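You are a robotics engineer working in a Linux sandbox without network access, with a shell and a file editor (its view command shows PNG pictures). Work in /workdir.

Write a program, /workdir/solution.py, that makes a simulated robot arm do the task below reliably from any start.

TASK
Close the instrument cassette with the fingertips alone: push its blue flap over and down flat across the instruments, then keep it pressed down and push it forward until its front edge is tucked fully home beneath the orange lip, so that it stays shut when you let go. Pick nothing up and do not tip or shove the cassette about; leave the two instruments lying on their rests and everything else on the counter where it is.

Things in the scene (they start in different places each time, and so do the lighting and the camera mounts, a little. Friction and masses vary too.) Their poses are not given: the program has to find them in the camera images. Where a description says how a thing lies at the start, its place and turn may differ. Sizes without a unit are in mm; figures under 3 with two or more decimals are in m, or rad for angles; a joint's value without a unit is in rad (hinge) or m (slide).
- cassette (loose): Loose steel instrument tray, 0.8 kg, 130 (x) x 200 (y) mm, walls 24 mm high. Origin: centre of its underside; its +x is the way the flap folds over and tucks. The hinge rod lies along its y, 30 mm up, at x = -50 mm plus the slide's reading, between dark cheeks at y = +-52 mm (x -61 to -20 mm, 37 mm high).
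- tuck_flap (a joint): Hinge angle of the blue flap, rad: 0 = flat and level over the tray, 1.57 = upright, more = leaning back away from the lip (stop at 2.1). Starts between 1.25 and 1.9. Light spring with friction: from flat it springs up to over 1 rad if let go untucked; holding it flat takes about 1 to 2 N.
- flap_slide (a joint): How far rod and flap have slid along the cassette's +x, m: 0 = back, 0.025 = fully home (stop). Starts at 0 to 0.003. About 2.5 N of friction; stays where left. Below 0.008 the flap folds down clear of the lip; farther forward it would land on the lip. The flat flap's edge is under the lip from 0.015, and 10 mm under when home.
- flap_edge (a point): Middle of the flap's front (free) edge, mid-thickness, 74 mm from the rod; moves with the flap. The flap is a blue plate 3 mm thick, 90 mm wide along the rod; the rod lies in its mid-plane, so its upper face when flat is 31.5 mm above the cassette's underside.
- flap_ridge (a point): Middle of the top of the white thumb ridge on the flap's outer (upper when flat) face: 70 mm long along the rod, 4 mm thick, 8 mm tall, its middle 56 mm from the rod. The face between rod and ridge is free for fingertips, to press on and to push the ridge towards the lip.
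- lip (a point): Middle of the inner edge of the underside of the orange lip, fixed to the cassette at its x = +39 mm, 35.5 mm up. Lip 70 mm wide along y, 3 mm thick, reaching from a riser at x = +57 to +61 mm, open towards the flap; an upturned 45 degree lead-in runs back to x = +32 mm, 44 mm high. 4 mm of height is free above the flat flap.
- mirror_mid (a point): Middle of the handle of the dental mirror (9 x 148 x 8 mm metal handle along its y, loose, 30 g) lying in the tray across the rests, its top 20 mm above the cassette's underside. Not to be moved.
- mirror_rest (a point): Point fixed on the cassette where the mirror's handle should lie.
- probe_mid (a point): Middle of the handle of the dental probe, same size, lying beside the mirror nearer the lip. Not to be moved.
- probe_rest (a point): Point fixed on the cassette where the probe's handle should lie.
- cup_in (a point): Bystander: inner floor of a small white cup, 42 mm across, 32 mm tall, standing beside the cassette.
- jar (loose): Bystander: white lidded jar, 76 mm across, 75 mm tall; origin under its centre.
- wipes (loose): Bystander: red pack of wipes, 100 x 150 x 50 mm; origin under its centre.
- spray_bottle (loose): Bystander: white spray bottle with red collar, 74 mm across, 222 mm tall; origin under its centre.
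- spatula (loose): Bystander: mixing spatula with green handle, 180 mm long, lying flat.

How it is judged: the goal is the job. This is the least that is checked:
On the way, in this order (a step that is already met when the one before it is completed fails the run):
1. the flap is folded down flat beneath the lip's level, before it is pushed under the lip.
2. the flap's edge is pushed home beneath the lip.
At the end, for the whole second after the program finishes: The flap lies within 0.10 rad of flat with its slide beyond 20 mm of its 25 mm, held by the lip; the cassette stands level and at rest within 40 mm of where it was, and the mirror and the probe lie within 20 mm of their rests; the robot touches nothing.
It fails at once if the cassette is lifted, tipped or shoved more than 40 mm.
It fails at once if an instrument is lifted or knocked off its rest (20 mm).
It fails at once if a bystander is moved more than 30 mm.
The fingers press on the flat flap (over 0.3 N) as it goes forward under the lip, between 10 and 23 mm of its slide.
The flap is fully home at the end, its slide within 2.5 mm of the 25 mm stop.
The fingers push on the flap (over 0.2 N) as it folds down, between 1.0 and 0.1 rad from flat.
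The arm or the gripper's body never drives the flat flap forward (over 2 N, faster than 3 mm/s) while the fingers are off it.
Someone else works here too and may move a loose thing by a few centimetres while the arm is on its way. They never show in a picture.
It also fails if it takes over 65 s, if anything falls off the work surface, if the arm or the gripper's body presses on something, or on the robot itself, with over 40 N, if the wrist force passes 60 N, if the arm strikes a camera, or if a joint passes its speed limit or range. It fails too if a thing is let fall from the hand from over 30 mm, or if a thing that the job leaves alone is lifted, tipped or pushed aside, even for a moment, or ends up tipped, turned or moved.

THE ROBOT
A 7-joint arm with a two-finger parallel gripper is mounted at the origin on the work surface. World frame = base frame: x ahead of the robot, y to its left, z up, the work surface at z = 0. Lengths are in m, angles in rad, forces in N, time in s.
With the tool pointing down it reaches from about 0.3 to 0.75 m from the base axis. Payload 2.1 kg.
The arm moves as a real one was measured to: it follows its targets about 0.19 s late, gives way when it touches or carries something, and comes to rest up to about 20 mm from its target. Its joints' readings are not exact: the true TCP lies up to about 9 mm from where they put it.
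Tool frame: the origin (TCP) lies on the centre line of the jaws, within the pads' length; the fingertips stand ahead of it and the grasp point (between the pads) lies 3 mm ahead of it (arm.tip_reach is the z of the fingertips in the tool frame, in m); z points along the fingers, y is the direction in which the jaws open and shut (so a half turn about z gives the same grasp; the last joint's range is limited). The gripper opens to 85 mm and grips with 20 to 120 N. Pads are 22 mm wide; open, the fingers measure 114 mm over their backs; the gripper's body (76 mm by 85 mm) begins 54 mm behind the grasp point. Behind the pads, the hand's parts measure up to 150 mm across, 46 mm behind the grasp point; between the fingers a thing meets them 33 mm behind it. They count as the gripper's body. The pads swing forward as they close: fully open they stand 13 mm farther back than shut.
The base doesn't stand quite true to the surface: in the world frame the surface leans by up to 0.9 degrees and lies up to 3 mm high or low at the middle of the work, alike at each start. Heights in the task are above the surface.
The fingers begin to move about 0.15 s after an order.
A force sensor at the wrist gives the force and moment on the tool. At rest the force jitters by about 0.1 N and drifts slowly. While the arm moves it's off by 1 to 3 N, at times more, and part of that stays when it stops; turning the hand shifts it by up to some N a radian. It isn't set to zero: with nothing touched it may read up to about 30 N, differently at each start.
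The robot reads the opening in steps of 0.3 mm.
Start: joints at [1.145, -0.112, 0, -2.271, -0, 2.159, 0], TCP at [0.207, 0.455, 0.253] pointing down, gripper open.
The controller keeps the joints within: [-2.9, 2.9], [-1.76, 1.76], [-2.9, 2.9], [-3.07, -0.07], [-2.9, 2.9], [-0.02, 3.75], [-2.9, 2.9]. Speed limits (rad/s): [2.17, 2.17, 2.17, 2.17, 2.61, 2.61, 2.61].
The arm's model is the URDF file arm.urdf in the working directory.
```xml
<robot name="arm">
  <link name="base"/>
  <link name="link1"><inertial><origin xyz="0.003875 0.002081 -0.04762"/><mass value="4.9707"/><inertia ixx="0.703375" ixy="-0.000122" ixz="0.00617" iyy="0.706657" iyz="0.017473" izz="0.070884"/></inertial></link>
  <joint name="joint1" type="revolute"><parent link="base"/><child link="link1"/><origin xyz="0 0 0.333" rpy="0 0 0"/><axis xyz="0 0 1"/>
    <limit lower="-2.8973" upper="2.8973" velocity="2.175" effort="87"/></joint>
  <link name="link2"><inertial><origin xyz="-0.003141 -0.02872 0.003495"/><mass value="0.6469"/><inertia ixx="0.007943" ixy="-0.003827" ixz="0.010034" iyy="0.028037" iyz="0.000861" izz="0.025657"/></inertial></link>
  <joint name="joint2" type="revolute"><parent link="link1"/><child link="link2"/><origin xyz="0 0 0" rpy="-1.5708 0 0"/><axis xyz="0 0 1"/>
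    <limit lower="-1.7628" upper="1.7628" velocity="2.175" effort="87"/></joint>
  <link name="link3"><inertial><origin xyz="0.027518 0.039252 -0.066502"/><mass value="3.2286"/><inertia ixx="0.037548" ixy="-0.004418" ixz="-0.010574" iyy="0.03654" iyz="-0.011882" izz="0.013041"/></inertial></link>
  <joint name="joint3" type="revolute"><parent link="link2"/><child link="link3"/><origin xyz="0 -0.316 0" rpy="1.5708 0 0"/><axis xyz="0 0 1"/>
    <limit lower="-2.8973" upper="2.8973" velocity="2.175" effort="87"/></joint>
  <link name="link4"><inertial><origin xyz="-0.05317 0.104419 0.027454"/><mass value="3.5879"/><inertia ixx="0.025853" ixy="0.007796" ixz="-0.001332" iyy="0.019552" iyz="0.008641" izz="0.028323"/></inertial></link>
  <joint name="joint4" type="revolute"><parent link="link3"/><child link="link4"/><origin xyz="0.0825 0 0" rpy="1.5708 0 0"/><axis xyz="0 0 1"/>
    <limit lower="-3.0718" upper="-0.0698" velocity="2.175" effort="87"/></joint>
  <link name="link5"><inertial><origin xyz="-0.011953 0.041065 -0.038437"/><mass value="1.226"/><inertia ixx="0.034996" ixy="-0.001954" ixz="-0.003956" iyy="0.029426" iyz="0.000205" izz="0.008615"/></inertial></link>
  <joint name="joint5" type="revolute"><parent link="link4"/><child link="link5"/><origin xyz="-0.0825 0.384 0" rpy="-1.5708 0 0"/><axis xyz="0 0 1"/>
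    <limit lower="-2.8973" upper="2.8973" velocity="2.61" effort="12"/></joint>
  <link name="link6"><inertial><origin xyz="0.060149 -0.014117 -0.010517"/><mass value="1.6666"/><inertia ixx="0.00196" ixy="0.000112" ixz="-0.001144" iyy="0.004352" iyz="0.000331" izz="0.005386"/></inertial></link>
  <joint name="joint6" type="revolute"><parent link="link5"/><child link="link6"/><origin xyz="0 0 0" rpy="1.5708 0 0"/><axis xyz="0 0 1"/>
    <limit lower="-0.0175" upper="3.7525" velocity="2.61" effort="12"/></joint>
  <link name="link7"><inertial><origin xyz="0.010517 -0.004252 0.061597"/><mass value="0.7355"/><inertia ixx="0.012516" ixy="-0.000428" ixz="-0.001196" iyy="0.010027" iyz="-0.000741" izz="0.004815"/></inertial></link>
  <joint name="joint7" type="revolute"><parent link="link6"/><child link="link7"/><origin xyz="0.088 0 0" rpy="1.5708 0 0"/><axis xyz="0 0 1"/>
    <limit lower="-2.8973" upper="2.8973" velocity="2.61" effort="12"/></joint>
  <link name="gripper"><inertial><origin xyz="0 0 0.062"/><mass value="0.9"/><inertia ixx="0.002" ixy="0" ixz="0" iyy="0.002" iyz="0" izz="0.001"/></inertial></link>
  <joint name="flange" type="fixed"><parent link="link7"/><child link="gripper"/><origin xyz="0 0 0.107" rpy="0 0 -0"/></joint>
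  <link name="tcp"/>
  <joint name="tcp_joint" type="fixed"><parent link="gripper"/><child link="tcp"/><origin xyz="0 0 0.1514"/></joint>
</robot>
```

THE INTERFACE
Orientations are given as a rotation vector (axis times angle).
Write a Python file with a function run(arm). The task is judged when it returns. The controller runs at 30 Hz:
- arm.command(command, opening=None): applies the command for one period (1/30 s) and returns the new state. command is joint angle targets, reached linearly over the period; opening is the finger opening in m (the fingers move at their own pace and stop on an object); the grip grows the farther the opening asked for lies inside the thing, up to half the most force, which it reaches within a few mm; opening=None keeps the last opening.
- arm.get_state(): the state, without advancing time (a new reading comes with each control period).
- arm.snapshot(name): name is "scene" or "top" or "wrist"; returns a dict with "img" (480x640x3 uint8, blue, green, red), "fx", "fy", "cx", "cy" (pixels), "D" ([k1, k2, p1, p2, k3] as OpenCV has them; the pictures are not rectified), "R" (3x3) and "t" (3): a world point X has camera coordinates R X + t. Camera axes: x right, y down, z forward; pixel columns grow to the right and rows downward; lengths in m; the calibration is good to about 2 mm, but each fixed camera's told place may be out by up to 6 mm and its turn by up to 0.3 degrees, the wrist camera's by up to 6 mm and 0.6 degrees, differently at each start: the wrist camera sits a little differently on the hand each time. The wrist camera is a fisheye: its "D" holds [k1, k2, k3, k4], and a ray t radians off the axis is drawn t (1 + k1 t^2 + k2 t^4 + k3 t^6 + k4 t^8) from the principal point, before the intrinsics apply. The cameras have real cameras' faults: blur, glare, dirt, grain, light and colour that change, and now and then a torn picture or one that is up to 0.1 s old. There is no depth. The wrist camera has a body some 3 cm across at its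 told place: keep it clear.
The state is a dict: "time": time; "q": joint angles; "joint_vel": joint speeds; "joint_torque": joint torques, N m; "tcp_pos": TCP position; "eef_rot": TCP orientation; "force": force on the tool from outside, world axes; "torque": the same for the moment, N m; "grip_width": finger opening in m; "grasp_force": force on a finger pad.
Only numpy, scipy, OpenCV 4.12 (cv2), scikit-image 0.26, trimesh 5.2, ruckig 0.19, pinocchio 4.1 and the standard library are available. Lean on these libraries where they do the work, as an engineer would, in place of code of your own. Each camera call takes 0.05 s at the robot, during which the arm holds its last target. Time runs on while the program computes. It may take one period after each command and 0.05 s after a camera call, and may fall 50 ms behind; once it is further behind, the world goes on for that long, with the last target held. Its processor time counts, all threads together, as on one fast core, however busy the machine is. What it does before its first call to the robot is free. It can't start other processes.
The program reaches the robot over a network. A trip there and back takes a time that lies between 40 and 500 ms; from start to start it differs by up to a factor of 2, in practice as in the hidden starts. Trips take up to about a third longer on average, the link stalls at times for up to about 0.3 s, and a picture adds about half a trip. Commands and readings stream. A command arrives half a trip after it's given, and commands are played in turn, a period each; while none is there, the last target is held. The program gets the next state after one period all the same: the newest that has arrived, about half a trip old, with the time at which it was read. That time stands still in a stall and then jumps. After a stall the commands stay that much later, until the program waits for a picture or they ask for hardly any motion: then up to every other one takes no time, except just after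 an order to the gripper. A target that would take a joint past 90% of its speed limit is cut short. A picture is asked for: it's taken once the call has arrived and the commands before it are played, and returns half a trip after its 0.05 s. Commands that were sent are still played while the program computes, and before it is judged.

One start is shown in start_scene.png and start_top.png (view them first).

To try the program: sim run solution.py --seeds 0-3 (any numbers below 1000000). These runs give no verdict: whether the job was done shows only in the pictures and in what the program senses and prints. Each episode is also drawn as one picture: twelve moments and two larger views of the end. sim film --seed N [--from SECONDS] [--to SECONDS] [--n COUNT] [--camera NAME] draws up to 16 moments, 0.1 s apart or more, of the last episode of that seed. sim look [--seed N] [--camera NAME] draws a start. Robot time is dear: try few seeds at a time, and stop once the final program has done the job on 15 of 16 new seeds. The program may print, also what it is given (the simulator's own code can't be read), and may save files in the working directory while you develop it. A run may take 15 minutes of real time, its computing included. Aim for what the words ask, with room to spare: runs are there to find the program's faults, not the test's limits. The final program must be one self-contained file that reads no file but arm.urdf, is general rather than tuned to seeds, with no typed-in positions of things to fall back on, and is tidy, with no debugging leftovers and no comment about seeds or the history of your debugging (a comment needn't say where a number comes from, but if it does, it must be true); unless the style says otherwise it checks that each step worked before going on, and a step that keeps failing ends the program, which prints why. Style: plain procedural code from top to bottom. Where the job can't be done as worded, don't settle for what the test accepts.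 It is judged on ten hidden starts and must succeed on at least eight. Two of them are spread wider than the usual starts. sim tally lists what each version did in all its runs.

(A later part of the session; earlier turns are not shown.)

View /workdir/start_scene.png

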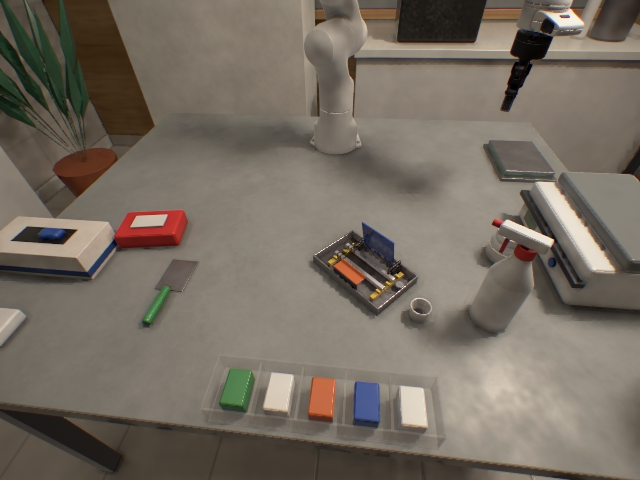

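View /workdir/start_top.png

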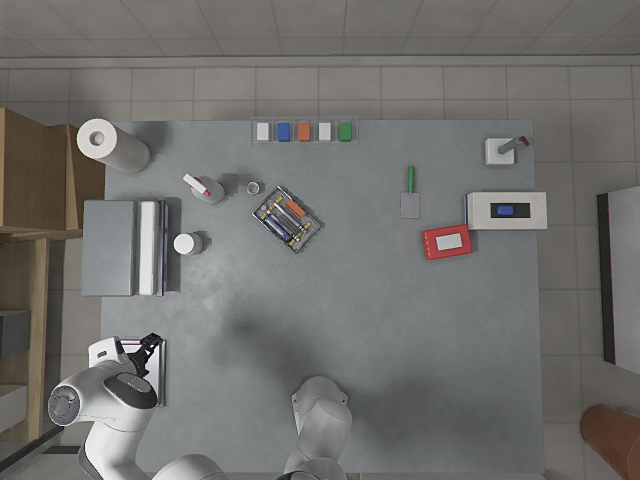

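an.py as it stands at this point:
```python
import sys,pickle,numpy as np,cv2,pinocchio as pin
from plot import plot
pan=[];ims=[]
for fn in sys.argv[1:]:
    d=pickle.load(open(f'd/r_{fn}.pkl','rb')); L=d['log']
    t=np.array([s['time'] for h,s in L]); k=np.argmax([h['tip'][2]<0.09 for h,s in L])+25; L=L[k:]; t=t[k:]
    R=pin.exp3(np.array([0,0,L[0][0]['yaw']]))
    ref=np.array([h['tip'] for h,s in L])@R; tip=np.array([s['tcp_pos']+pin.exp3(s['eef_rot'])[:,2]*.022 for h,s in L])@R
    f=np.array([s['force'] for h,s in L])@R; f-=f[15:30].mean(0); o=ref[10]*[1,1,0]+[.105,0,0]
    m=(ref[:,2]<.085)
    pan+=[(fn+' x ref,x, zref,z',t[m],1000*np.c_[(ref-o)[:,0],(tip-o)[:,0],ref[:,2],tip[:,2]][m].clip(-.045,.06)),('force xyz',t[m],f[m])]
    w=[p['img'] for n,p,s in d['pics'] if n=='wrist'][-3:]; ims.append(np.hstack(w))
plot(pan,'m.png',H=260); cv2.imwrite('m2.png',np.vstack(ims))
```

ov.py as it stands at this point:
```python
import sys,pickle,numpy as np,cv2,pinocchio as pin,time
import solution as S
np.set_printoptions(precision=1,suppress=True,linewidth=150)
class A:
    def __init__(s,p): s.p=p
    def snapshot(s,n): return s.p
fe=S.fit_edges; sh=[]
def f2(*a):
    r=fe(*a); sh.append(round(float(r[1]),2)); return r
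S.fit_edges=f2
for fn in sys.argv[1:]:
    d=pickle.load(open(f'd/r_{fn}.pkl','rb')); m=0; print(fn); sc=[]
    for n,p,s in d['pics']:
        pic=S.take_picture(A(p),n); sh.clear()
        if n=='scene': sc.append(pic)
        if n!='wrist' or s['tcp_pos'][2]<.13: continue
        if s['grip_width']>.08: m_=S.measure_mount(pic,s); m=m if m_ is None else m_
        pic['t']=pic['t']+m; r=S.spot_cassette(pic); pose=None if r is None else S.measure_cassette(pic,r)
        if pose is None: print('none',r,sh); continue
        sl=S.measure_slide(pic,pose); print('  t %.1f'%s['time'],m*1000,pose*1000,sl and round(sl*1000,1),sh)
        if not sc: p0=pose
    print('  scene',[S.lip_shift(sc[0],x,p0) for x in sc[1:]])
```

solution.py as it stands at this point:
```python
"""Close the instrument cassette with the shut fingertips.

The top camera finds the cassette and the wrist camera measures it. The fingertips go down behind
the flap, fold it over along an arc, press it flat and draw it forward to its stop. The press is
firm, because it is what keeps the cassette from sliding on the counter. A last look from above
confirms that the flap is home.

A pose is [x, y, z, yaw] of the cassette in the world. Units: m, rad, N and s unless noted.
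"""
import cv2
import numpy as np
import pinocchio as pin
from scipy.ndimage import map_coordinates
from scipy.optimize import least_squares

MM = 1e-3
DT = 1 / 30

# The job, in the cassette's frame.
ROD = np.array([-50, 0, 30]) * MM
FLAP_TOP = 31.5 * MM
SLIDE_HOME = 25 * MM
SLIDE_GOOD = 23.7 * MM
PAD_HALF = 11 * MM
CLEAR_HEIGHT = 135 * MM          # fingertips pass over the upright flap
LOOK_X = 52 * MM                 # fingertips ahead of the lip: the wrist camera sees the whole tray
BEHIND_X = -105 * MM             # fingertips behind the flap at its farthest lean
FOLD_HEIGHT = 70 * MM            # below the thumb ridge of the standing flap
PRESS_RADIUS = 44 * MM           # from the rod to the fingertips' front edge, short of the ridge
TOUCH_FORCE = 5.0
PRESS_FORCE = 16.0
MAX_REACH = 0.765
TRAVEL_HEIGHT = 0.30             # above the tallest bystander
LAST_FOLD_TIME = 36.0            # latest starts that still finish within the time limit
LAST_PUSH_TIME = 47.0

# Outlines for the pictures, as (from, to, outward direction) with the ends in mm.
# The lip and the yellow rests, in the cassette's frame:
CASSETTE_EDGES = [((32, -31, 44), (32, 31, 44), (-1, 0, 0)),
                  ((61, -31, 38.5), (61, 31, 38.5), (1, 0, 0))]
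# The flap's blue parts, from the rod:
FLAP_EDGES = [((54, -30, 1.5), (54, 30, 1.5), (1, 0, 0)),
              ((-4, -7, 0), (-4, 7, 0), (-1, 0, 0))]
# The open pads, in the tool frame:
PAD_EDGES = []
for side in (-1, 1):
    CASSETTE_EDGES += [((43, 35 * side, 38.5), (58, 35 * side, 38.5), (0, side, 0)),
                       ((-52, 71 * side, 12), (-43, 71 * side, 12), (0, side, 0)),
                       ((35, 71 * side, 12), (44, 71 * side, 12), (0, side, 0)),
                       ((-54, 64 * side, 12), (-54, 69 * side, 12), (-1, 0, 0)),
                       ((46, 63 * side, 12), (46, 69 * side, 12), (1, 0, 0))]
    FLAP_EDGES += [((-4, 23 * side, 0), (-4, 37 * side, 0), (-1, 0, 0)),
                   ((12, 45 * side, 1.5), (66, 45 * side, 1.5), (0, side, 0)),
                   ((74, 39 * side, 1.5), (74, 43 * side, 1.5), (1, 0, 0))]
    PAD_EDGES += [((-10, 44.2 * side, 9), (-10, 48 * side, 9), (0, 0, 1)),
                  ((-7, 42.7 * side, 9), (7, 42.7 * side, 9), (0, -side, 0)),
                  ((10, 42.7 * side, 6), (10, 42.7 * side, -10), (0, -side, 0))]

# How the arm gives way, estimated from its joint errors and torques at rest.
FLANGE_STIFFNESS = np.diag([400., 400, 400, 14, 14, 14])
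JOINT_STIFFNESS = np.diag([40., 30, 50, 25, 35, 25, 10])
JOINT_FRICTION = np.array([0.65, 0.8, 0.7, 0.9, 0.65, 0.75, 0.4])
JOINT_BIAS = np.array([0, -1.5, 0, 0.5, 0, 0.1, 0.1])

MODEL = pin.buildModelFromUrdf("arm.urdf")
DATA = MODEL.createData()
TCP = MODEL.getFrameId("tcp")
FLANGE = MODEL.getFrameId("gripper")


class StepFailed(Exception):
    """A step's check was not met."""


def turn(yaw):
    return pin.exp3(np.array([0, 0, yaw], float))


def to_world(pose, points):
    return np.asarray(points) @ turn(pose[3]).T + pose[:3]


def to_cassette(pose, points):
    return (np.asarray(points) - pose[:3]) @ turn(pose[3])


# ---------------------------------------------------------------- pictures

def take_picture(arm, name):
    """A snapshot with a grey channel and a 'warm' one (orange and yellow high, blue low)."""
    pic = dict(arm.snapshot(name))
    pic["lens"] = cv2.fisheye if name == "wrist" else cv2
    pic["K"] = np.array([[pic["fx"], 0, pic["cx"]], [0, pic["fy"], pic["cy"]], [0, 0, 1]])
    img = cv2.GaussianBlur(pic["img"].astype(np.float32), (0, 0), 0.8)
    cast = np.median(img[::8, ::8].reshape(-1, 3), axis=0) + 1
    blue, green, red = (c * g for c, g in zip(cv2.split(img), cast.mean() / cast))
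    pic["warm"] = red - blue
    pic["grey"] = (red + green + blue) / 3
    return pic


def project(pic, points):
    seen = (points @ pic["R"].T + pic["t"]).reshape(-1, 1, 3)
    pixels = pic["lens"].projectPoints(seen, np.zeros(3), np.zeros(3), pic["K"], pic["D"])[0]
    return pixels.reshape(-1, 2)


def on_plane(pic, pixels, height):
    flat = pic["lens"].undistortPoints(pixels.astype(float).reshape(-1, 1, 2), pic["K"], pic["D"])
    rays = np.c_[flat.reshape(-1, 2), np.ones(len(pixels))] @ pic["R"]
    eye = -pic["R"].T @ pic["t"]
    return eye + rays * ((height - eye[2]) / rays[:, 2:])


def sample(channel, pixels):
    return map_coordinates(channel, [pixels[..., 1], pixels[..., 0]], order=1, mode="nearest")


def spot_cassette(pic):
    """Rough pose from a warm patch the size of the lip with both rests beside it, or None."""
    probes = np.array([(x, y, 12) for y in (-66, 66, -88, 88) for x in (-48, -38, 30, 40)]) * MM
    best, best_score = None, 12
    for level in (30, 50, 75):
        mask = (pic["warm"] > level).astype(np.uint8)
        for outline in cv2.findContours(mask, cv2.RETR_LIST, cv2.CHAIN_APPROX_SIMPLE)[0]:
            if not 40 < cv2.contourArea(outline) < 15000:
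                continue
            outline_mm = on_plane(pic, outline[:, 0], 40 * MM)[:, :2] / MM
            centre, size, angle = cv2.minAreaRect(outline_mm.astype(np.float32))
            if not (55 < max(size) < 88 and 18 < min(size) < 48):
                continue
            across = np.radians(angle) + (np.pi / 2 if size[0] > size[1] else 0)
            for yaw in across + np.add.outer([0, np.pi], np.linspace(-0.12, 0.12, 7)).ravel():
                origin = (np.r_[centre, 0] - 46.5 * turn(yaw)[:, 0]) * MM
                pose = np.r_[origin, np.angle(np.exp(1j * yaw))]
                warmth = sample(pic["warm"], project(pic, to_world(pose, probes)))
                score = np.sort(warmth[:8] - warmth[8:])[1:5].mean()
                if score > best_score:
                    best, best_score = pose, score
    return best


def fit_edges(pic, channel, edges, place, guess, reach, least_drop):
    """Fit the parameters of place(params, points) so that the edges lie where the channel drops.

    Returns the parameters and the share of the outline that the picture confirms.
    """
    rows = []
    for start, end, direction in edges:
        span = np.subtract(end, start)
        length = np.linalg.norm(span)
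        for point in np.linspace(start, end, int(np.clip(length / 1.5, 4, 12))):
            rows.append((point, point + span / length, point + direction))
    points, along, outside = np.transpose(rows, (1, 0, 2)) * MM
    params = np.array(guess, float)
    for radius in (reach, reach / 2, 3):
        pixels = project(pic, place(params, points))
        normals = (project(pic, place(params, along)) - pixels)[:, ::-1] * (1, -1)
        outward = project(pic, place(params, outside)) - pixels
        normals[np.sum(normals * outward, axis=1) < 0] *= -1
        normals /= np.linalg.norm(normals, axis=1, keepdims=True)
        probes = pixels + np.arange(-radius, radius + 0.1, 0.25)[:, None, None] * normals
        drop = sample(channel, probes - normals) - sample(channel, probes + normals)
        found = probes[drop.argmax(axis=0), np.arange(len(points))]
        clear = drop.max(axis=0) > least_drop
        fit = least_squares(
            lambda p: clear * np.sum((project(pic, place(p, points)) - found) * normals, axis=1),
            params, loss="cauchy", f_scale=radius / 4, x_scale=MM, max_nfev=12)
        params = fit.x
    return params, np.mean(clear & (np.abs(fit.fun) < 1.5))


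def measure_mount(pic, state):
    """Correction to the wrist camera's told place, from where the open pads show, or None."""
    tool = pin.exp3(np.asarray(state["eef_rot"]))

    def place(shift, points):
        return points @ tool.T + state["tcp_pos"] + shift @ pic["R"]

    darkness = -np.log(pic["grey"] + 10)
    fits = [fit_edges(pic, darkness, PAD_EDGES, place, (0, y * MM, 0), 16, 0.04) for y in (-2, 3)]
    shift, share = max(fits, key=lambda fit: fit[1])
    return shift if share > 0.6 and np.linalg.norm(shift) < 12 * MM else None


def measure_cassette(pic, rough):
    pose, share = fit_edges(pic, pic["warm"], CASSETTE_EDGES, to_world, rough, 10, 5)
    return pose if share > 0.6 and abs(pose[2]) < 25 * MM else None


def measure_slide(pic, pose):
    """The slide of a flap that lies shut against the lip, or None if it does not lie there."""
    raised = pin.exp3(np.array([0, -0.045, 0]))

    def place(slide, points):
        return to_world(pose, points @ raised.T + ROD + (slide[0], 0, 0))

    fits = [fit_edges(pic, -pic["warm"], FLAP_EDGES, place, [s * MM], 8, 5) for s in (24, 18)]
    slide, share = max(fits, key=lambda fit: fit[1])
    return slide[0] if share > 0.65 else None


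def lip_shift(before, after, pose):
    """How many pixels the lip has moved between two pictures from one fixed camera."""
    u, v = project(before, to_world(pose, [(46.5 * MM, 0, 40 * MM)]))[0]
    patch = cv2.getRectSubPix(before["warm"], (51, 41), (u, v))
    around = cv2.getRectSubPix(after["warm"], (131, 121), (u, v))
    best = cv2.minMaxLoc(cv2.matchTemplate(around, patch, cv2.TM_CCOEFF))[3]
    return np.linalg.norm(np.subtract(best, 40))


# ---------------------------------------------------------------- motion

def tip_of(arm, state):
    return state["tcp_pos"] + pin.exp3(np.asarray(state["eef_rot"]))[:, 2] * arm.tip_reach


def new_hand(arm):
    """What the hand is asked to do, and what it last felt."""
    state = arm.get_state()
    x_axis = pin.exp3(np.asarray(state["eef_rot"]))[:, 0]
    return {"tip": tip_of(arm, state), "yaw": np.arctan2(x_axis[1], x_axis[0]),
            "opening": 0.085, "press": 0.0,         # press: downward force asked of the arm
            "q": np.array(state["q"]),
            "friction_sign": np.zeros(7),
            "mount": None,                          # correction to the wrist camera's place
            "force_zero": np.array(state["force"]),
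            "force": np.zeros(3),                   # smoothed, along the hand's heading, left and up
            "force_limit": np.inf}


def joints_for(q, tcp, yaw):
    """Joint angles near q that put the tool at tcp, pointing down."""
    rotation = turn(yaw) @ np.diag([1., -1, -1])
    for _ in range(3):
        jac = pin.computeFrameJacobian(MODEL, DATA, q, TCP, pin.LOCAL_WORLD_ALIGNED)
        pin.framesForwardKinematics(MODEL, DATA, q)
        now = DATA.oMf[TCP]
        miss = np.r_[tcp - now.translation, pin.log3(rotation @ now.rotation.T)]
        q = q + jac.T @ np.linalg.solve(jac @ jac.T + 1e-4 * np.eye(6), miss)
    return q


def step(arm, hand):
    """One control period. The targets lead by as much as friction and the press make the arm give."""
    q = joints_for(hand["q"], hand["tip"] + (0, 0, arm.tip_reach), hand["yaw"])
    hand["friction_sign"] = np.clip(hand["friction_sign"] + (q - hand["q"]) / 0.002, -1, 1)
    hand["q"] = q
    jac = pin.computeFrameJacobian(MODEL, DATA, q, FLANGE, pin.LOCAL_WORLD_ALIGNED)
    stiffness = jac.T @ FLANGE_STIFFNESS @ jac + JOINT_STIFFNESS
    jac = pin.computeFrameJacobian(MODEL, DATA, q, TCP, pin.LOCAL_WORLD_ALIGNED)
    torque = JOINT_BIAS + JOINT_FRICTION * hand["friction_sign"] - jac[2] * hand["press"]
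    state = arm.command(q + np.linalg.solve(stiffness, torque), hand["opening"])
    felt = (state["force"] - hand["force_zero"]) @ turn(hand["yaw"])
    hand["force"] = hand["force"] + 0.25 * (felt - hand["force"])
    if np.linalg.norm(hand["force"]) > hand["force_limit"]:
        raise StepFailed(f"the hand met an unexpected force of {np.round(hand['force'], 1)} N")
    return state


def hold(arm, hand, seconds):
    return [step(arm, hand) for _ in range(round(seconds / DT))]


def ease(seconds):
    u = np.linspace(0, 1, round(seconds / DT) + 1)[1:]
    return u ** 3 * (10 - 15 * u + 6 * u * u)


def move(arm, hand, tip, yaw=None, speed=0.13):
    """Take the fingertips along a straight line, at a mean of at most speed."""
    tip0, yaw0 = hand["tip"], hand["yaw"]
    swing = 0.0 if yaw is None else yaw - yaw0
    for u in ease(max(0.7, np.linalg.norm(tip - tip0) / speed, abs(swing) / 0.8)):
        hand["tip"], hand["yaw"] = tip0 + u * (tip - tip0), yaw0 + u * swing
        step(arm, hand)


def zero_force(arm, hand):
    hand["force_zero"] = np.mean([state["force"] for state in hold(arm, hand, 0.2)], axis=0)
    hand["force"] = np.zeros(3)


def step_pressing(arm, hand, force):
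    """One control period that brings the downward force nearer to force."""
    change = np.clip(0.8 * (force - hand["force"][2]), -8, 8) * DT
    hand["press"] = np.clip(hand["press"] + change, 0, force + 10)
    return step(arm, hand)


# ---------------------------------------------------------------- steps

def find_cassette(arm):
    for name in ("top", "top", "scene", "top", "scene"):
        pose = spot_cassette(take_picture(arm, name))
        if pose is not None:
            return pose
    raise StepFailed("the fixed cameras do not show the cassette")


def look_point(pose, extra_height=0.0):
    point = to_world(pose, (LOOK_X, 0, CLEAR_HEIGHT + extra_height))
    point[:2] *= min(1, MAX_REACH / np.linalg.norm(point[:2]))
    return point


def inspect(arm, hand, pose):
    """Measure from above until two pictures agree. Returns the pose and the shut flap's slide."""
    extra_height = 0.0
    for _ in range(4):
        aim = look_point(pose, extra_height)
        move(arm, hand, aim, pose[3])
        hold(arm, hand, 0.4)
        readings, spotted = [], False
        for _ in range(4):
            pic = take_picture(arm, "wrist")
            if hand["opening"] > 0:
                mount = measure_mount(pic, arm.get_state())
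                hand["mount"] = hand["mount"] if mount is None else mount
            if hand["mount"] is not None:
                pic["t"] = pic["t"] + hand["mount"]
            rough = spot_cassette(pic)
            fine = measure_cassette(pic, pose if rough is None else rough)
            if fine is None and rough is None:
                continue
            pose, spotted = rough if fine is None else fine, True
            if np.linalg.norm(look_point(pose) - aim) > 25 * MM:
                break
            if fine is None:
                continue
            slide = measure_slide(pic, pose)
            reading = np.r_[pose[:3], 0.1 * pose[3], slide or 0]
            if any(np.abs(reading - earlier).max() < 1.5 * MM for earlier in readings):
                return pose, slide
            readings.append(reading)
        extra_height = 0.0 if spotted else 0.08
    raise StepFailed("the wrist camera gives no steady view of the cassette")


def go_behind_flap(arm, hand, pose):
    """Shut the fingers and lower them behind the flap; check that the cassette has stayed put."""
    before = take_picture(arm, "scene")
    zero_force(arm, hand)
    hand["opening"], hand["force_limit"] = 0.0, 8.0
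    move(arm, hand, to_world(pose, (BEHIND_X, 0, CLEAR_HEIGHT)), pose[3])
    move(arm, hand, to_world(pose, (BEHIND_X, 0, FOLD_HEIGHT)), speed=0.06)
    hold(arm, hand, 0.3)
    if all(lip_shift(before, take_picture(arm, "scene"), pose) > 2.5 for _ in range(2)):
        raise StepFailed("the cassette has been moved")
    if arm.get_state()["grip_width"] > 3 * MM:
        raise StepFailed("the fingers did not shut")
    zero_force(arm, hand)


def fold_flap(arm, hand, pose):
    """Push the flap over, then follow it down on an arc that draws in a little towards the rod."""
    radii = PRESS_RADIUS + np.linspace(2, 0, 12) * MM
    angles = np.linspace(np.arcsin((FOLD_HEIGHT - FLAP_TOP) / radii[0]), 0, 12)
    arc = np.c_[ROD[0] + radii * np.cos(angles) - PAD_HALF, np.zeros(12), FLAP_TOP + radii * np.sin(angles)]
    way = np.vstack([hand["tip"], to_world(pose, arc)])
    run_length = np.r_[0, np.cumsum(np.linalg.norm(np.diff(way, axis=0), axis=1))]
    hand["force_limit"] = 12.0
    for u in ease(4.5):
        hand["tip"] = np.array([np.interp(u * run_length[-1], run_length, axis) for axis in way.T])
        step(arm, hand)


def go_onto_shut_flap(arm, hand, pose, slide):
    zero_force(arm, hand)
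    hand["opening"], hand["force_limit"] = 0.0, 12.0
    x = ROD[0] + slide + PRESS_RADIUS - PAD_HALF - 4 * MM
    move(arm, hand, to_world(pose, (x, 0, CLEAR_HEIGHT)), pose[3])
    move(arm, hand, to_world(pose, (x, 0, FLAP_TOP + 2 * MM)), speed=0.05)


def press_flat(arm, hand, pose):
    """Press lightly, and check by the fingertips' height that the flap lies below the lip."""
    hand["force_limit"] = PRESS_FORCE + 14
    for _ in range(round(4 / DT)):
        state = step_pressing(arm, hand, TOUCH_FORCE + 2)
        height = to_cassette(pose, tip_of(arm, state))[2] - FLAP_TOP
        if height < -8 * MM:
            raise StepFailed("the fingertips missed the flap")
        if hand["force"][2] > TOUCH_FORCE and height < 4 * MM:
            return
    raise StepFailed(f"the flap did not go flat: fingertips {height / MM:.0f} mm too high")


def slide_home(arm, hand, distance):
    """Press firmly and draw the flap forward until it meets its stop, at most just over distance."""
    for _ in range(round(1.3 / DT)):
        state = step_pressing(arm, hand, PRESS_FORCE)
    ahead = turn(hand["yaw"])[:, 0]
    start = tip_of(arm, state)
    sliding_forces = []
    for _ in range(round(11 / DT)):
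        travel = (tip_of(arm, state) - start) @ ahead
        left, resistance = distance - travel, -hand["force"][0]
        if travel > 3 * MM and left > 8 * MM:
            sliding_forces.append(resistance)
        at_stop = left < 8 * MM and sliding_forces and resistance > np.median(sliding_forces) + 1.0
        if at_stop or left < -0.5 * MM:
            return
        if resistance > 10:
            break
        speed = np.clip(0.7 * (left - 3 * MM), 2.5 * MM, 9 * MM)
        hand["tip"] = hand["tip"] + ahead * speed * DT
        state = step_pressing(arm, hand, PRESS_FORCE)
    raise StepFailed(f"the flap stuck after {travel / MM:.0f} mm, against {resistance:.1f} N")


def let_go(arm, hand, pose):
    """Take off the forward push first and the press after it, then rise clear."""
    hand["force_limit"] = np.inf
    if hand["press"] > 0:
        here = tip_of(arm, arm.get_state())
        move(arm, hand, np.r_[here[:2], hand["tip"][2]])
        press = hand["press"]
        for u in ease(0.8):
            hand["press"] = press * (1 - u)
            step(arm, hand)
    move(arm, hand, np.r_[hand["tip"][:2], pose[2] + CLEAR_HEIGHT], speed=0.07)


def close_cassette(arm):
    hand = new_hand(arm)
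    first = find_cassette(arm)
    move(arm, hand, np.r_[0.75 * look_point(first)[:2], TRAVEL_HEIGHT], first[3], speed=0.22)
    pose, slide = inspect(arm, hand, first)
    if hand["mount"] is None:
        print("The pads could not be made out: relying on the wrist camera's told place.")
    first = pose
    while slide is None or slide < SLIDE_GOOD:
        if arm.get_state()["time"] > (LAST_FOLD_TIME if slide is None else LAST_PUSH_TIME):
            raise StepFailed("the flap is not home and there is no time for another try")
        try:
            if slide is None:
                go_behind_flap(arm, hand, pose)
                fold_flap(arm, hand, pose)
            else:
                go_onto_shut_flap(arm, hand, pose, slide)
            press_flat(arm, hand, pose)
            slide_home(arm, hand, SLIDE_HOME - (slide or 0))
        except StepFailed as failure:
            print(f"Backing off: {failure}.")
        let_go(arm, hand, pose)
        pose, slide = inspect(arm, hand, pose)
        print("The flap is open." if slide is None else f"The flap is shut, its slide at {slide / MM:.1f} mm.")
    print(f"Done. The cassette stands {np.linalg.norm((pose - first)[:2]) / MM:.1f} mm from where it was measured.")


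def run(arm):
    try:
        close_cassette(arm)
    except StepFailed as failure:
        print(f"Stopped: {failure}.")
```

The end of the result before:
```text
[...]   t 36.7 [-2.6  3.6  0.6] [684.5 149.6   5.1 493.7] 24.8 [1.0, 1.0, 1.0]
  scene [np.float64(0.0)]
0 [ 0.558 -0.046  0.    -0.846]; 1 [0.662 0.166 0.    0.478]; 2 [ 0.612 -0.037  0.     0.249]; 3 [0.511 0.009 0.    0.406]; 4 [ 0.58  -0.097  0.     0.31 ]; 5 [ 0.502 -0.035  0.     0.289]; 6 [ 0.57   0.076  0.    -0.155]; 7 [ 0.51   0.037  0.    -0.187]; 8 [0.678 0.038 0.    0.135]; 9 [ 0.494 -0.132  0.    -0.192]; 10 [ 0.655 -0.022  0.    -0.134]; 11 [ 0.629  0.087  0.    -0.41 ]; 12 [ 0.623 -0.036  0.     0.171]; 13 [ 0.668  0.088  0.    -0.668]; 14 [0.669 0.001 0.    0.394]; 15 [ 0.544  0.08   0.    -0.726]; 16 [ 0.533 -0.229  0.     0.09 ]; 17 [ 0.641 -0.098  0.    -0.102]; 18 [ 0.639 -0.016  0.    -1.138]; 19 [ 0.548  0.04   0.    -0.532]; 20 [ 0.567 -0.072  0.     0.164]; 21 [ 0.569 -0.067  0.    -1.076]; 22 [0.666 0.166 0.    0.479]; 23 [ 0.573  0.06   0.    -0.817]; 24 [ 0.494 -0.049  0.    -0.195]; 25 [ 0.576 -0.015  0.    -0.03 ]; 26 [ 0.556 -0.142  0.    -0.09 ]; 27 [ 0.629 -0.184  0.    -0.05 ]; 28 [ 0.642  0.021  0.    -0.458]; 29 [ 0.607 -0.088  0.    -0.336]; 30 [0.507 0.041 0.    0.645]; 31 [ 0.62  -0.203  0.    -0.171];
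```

```bash
cd /workdir; sed -i 's/SLIDE_GOOD = 23.7/SLIDE_GOOD = 23.5/' solution.py; cat solution.py wrap.py > dev.py; sim run dev.py --seeds 1,3,18 | tee o.txt; F=$(grep -o 'r_[0-9]*' o.txt | cut -c3-); python ov.py $F; python an.py $F
```

View /workdir/m.png

```text
seed 1: ran (30.67 s, 0.11 s of it while the program computed)
  peaks (forces smoothed over 0.04 s; joint_speed as a share of its limit): {'wrist_N': 17.84, 'joint_speed': 0.46}
  printed:
    The flap is shut, its slide at 25.0 mm.
    Done. The cassette stands 0.4 mm from where it was measured.
    d/r_27867.pkl
seed 3: ran (30.32 s, 0.05 s of it while the program computed)
  peaks (forces smoothed over 0.04 s; joint_speed as a share of its limit): {'wrist_N': 18.05, 'joint_speed': 0.39}
  printed:
    The flap is shut, its slide at 24.8 mm.
    Done. The cassette stands 0.2 mm from where it was measured.
    d/r_88359.pkl
seed 18: ran (31.86 s, 0.11 s of it while the program computed)
  peaks (forces smoothed over 0.04 s; joint_speed as a share of its limit): {'wrist_N': 17.79, 'joint_speed': 0.36}
  printed:
    The flap is shut, its slide at 24.7 mm.
    Done. The cassette stands 0.4 mm from where it was measured.
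    d/r_110631.pkl
seed 1 drawn, picture: /workdir/pics/film_9_1.png
seed 3 drawn, picture: /workdir/pics/film_9_3.png
seed 18 drawn, picture: /workdir/pics/film_9_18.png
3 run
27867
  t 5.2 [-2.6  3.4  0.8] [669.7 142.7   5.3 491.6] None [1.0, 1.0, 1.0, 0.17, 0.0]
  t 5.8 [-2.6  3.6  0.5] [669.5 142.5   5.2 491.4] None [1.0, 1.0, 1.0, 0.17, 0.0]
  t 28.6 [-2.6  3.6  0.5] [669.4 142.3   5.1 491.8] 24.9 [1.0, 1.0, 1.0]
  t 29.2 [-2.6  3.6  0.5] [669.4 142.2   5.1 492.1] 25.0 [1.0, 1.0, 1.0]
  scene [np.float64(0.0)]
88359
  t 4.8 [ 1.8  1.1 -2.2] [494.8   2.2   3.4 409.4] None [0.98, 0.98, 0.93, 0.1, 0.0]
  t 5.2 [ 1.6  1.2 -2.3] [494.6   2.4   3.4 408. ] None [1.0, 0.98, 0.92, 0.08, 0.0]
  t 28.5 [ 1.6  1.2 -2.3] [494.8   2.3   3.4 409.6] 24.8 [0.98, 0.85, 0.85]
  t 28.9 [ 1.6  1.2 -2.3] [494.7   2.3   3.3 408.7] 24.8 [1.0, 0.83, 0.83]
  scene [np.float64(0.0)]
110631
  t 5.9 [ 0.9  4.7 -0.9] [  632.1   -24.2     4.5 -1162.9] None [0.96, 0.96, 1.0, 0.17, 0.0]
  t 6.4 [ 2.1  5.7 -2. ] [  630.7   -24.1     3.3 -1162.5] None [0.98, 0.98, 1.0, 0.17, 0.0]
  t 29.8 [ 2.1  5.7 -2. ] [  630.8   -24.3     3.3 -1162. ] 24.9 [1.0, 0.94, 0.94]
  t 30.4 [ 2.1  5.7 -2. ] [  630.7   -24.5     3.2 -1161.9] 24.7 [1.0, 0.99, 0.99]
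  scene [np.float64(0.0)]
```

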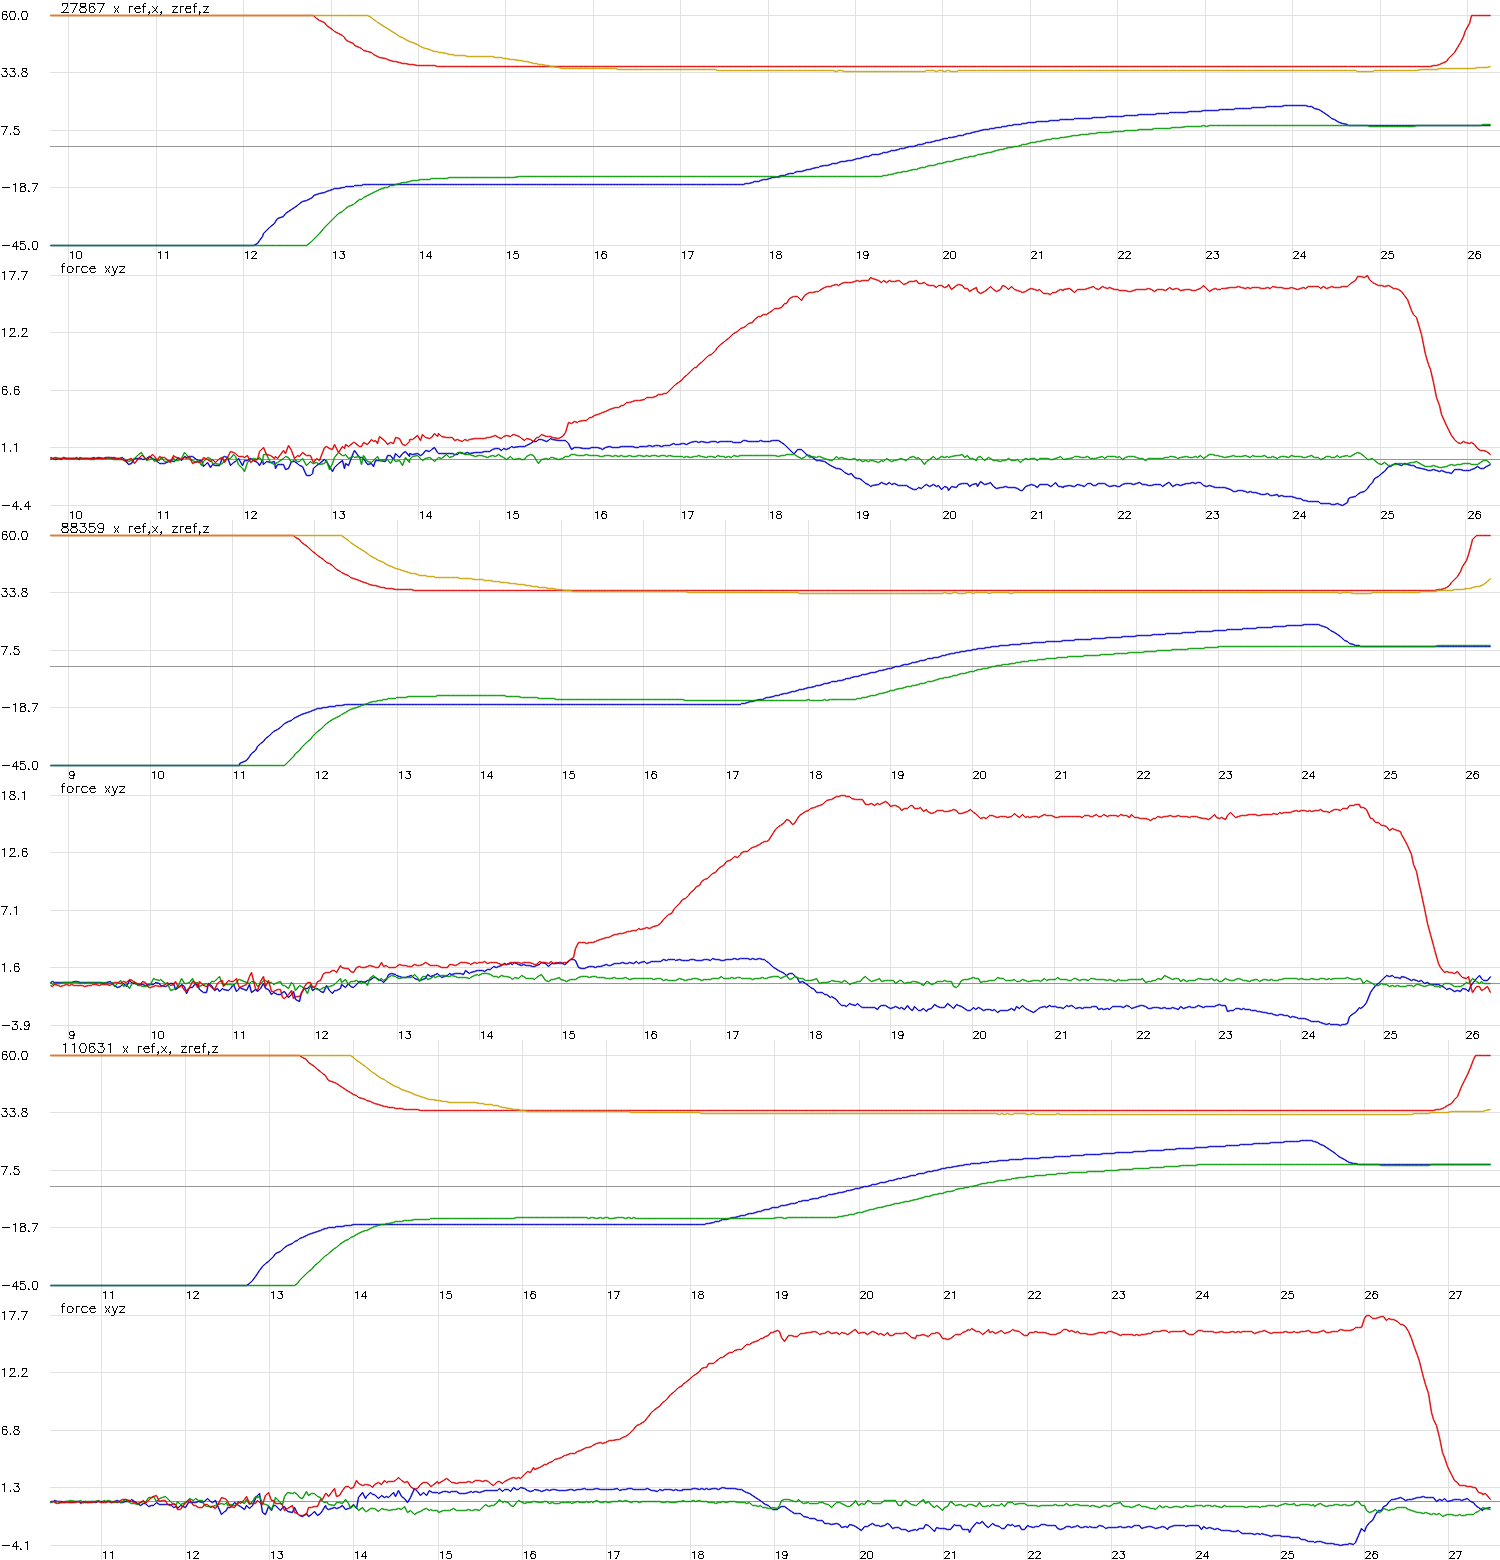

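```bash
cd /workdir; python - <<'E'
s=open('solution.py').read()
s=s.replace('''def measure_slide(pic, pose):
    """The slide of a flap that lies shut against the lip, or None if it does not lie there."""
''','''def looks_shut(pic, pose):
    """Whether blue shows beside the lip, where only a flap lying flat can reach."""
    probes = np.array([(x, y, 33) for x in (20, 26, 32) for y in (-41, 41)]) * MM
    return np.sum(sample(pic["warm"], project(pic, to_world(pose, probes))) < -20) >= 2


def measure_slide(pic, pose):
    """The slide of a flap that lies shut against the lip, or None if its outline is not there."""
''')
s=s.replace('''            reading = np.r_[''','''            if slide is None and looks_shut(pic, pose):
                continue
            reading = np.r_[''')
s=s.replace('''    """How many pixels the lip has moved between two pictures from one fixed camera."""''','''    """How many pixels the lip has moved between two pictures of a fixed camera; 0 if it is hidden."""''')
s=s.replace('''    around = cv2''','''    if patch.max() < 25:
        return 0.0
    around = cv2''')
s=s.replace("height < 4 * MM","height < 5 * MM")
open('solution.py','w').write(s)
E
sed -i 's/sl and round(sl\*1000,1),sh/sl and round(sl*1000,1),S.looks_shut(pic,pose),sh/' ov.py
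python ov.py 99134 88359 110631
cat > f1.py <<'E'

_sh = slide_home; _n = [0]
def slide_home(arm, hand, d):
    _n[0] += 1; _sh(arm, hand, 0.016 if _n[0] == 1 else d)
E
cat > f2.py <<'E'

_sh = slide_home; _n = [0]
def slide_home(arm, hand, d):
    _n[0] += 1
    if _n[0] == 1: raise StepFailed('injected')
    _sh(arm, hand, d)
_fc = find_cassette
def find_cassette(arm): return _fc(arm) + np.array([-0.04, 0.03, 0, 0.15])
E
cat solution.py f1.py wrap.py > dev1.py; cat solution.py f2.py wrap.py > dev2.py; (sim run dev1.py --seeds 6; sim run dev2.py --seeds 22) | tee o.txt;  F=$(grep -o 'r_[0-9]*' o.txt | cut -c3-); python ov.py $F; python an.py $F
```

View /workdir/m.png

```text
99134
  t 6.1 [ 3.4  4.7 -0.6] [ 560.3  -51.5    4.3 -834.1] None False [0.98, 0.98, 0.82, 0.17, 0.0]
  t 6.6 [ 3.4  4.7 -0.6] [ 560.3  -51.5    4.2 -834.5] None False [0.98, 0.98, 0.82, 0.17, 0.0]
  t 36.5 [ 3.4  4.7 -0.6] [ 569.1  -59.9    4.7 -831. ] 24.1 True [0.85, 0.96, 0.96]
  scene [np.float64(0.0)]
88359
  t 4.8 [ 1.8  1.1 -2.2] [494.8   2.2   3.4 409.4] None False [0.98, 0.98, 0.93, 0.1, 0.0]
  t 5.2 [ 1.6  1.2 -2.3] [494.6   2.4   3.4 408. ] None False [1.0, 0.98, 0.92, 0.08, 0.0]
  t 28.5 [ 1.6  1.2 -2.3] [494.8   2.3   3.4 409.6] 24.8 True [0.98, 0.85, 0.85]
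  t 28.9 [ 1.6  1.2 -2.3] [494.7   2.3   3.3 408.7] 24.8 True [1.0, 0.83, 0.83]
  scene [np.float64(0.0)]
110631
  t 5.9 [ 0.9  4.7 -0.9] [  632.1   -24.2     4.5 -1162.9] None False [0.96, 0.96, 1.0, 0.17, 0.0]
  t 6.4 [ 2.1  5.7 -2. ] [  630.7   -24.1     3.3 -1162.5] None False [0.98, 0.98, 1.0, 0.17, 0.0]
  t 29.8 [ 2.1  5.7 -2. ] [  630.8   -24.3     3.3 -1162. ] 24.9 True [1.0, 0.94, 0.94]
  t 30.4 [ 2.1  5.7 -2. ] [  630.7   -24.5     3.2 -1161.9] 24.7 True [1.0, 0.99, 0.99]
  scene [np.float64(0.0)]
seed 6: ran (47.93 s, 0.06 s of it while the program computed)
  peaks (forces smoothed over 0.04 s; joint_speed as a share of its limit): {'wrist_N': 18.03, 'joint_speed': 0.38}
  printed:
    The flap is shut, its slide at 19.5 mm.
    The flap is shut, its slide at 24.5 mm.
    Done. The cassette stands 3.3 mm from where it was measured.
    d/r_117601.pkl
seed 6 drawn, picture: /workdir/pics/film_10_6.png
1 run
seed 22: ran (47.26 s, 0.05 s of it while the program computed)
  peaks (forces smoothed over 0.04 s; joint_speed as a share of its limit): {'wrist_N': 17.99, 'joint_speed': 0.48}
  printed:
    Backing off: injected.
    The flap is open.
    The flap is shut, its slide at 24.9 mm.
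    Done. The cassette stands 10.1 mm from where it was measured.
    d/r_90331.pkl
seed 22 drawn, picture: /workdir/pics/film_11_22.png
1 run
117601
  t 5.1 [ 3.   1.2 -2.9] [ 589.1   61.2    4.9 -131.7] None False [0.96, 0.96, 0.95, 0.17, 0.0]
  t 5.5 [ 3.2  2.4 -3.6] [ 588.1   61.2    3.7 -132. ] None False [0.98, 0.98, 1.0, 0.17, 0.0]
  t 26.9 [ 3.2  2.4 -3.6] [ 588.1   61.     3.7 -131.7] 19.7 True [1.0, 0.83, 0.83]
  t 27.2 [ 3.2  2.4 -3.6] [ 588.2   61.     3.7 -131.1] 19.5 True [0.9, 0.82, 0.82]
  t 46.1 [ 3.2  2.4 -3.6] [ 591.3   60.9    3.7 -130.2] 24.6 True [1.0, 0.92, 0.92]
  t 46.5 [ 3.2  2.4 -3.6] [ 591.4   60.9    3.9 -130.1] 24.5 True [1.0, 0.86, 0.86]
  scene [np.float64(0.0)]
90331
  t 5.1 [2.1 2.3 2.9] [654.8 167.8   5.3 477.3] None False [0.96, 0.96, 0.95, 0.23, 0.03]
  t 6.8 [2.  1.9 3.4] [654.2 166.8   5.6 476.2] None False [1.0, 1.0, 1.0, 0.17, 0.0]
  t 7.3 [2.3 2.7 2.8] [653.8 166.3   4.8 476.3] None False [1.0, 1.0, 1.0, 0.17, 0.0]
  t 22.5 [2.3 2.7 2.8] [662.8 171.3   5.  478.4] None False [0.99, 0.17, 0.0]
  t 23.0 [2.3 2.7 2.8] [662.7 171.2   5.2 477.5] None False [1.0, 0.17, 0.0]
  t 45.2 [2.3 2.7 2.8] [662.8 171.2   4.8 478.1] 24.8 True [0.88, 0.83, 0.83]
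  t 45.8 [2.3 2.7 2.8] [662.8 171.1   4.9 478.3] 24.9 True [0.99, 0.83, 0.83]
  scene [np.float64(0.0), np.float64(4.47213595499958), np.float64(4.47213595499958)]
```

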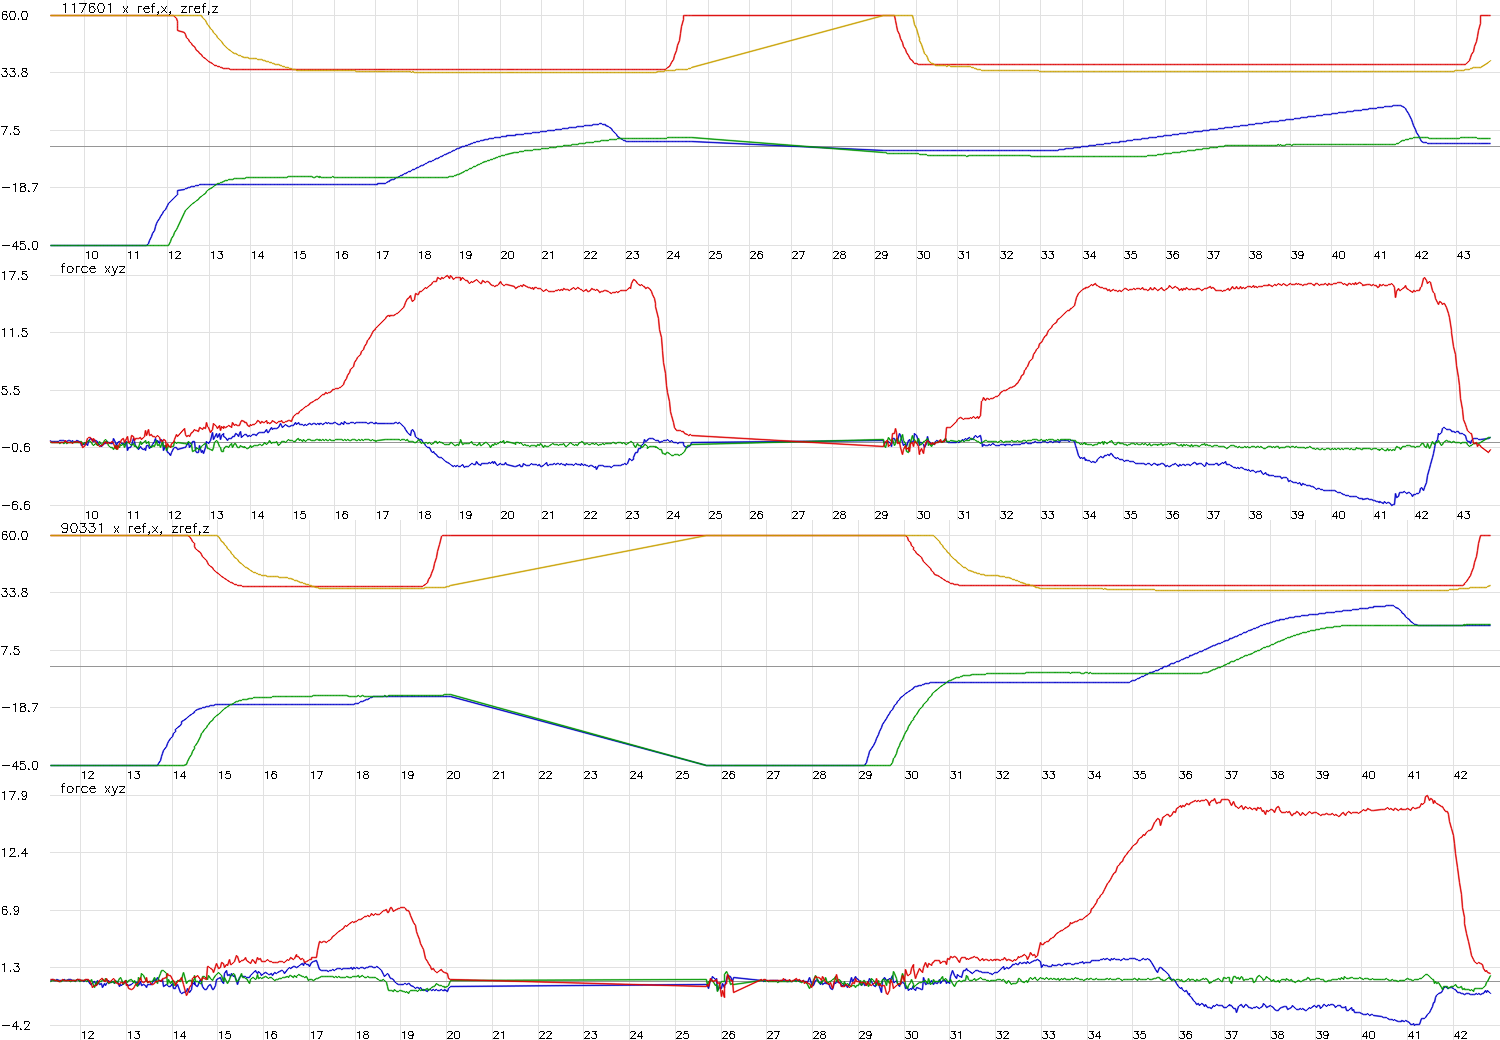

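```bash
cd /workdir; python - <<'E'
s=open('solution.py').read()
s=s.replace('''        at_stop = left < 8 * MM and sliding_forces and resistance > np.median(sliding_forces) + 1.0
''','''        at_stop = left < 8 * MM and resistance > np.median(sliding_forces or [SLIDE_FORCE]) + 1.0
''')
s=s.replace('''MAX_REACH =''','''SLIDE_FORCE = 3.0                # allowed for the slide's friction where it has not been felt
MAX_REACH =''')
s=s.replace("LAST_PUSH_TIME = 47.0","LAST_PUSH_TIME = 43.0").replace("LAST_FOLD_TIME = 36.0","LAST_FOLD_TIME = 35.0")
s=s.replace('''def let_go(arm, hand, pose):
    """Take off the forward push first and the press after it, then rise clear."""''','''def let_go(arm, hand, pose, tucked):
    """Take off the forward push first and the press after it, then rise clear.

    An untucked flap springs up, so the fingers give way along its arc and do not hook its ridge.
    """''')
s=s.replace('''            step(arm, hand)
    move(arm, hand, np.r_[hand["tip"][:2], pose''','''            step(arm, hand)
        if not tucked:
            for leg in ((-18, 0, 38), (-45, 0, 10)):
                move(arm, hand, hand["tip"] + turn(hand["yaw"]) @ leg * MM, speed=0.05)
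    move(arm, hand, np.r_[hand["tip"][:2], pose''')
s=s.replace('''        except StepFailed as failure:
            print(f"Backing off: {failure}.")
        let_go(arm, hand, pose)
''','''            let_go(arm, hand, pose, tucked=True)
        except StepFailed as failure:
            print(f"Backing off: {failure}.")
            let_go(arm, hand, pose, tucked=False)
''')
s=s.replace('''    first = find_cassette(arm)
    move(arm, hand, np.r_[0.75 * look_point(first)[:2], TRAVEL_HEIGHT], first[3], speed=0.22)
    pose, slide = inspect(arm, hand, first)
''','''    rough = find_cassette(arm)
    move(arm, hand, np.r_[0.75 * look_point(rough)[:2], TRAVEL_HEIGHT], rough[3], speed=0.22)
    pose, slide = inspect(arm, hand, rough)
    print(f"The cassette stands {gap_mm(pose, rough):.0f} mm from where the fixed camera put it.")
''')
s=s.replace('''    print(f"Done. The cassette stands {np.linalg.norm((pose - first)[:2]) / MM:.1f} mm from where it was measured.")''','''    print(f"Done. The cassette has shifted by {gap_mm(pose, first):.1f} mm.")''')
s=s.replace('''# ---------------------------------------------------------------- pictures''','''def gap_mm(pose, other):
    return np.linalg.norm((pose - other)[:2]) / MM


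# ---------------------------------------------------------------- pictures''')
open('solution.py','w').write(s)
E
cat > f3.py <<'E'

_sh = slide_home; _n = [0]
def slide_home(arm, hand, d):
    _n[0] += 1
    if _n[0] == 1: raise StepFailed('injected')
    _sh(arm, hand, d)
E
cat solution.py f1.py > dev1.py; cat solution.py f3.py > dev2.py; sim run dev1.py --seeds 0; sim run dev2.py --seeds 22; sim run solution.py --seeds 100-103
```

```text
seed 0: ran (48.28 s)
  peaks (forces smoothed over 0.04 s; joint_speed as a share of its limit): {'wrist_N': 17.72, 'joint_speed': 0.37}
  printed:
    The cassette stands 6 mm from where the fixed camera put it.
    The flap is shut, its slide at 18.5 mm.
    The flap is shut, its slide at 24.1 mm.
    Done. The cassette has shifted by 0.5 mm.
seed 0 drawn, picture: /workdir/pics/film_12_0.png
1 run
seed 22: ran (47.88 s)
  peaks (forces smoothed over 0.04 s; joint_speed as a share of its limit): {'wrist_N': 17.87, 'joint_speed': 0.48}
  printed:
    The cassette stands 9 mm from where the fixed camera put it.
    Backing off: injected.
    The flap is open.
    The flap is shut, its slide at 24.8 mm.
    Done. The cassette has shifted by 0.3 mm.
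seed 22 drawn, picture: /workdir/pics/film_13_22.png
1 run
seed 100: ran (30.26 s)
  peaks (forces smoothed over 0.04 s; joint_speed as a share of its limit): {'wrist_N': 17.41, 'joint_speed': 0.35}
  printed:
    The cassette stands 9 mm from where the fixed camera put it.
    The flap is shut, its slide at 24.7 mm.
    Done. The cassette has shifted by 0.1 mm.
seed 101: ran (30.59 s)
  peaks (forces smoothed over 0.04 s; joint_speed as a share of its limit): {'wrist_N': 17.74, 'joint_speed': 0.42}
  printed:
    The cassette stands 6 mm from where the fixed camera put it.
    The flap is shut, its slide at 24.8 mm.
    Done. The cassette has shifted by 0.4 mm.
seed 102: ran (30.14 s)
  peaks (forces smoothed over 0.04 s; joint_speed as a share of its limit): {'wrist_N': 17.89, 'joint_speed': 0.35}
  printed:
    The cassette stands 6 mm from where the fixed camera put it.
    The flap is shut, its slide at 25.1 mm.
    Done. The cassette has shifted by 0.2 mm.
seed 103: ran (28.94 s)
  peaks (forces smoothed over 0.04 s; joint_speed as a share of its limit): {'wrist_N': 18.51, 'joint_speed': 0.4}
  printed:
    The cassette stands 12 mm from where the fixed camera put it.
    The flap is shut, its slide at 24.8 mm.
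    Done. The cassette has shifted by 1.4 mm.
seed 100 drawn, picture: /workdir/pics/film_17_100.png
seed 101 drawn, picture: /workdir/pics/film_17_101.png
seed 102 drawn, picture: /workdir/pics/film_17_102.png
seed 103 drawn, picture: /workdir/pics/film_17_103.png
4 run
```

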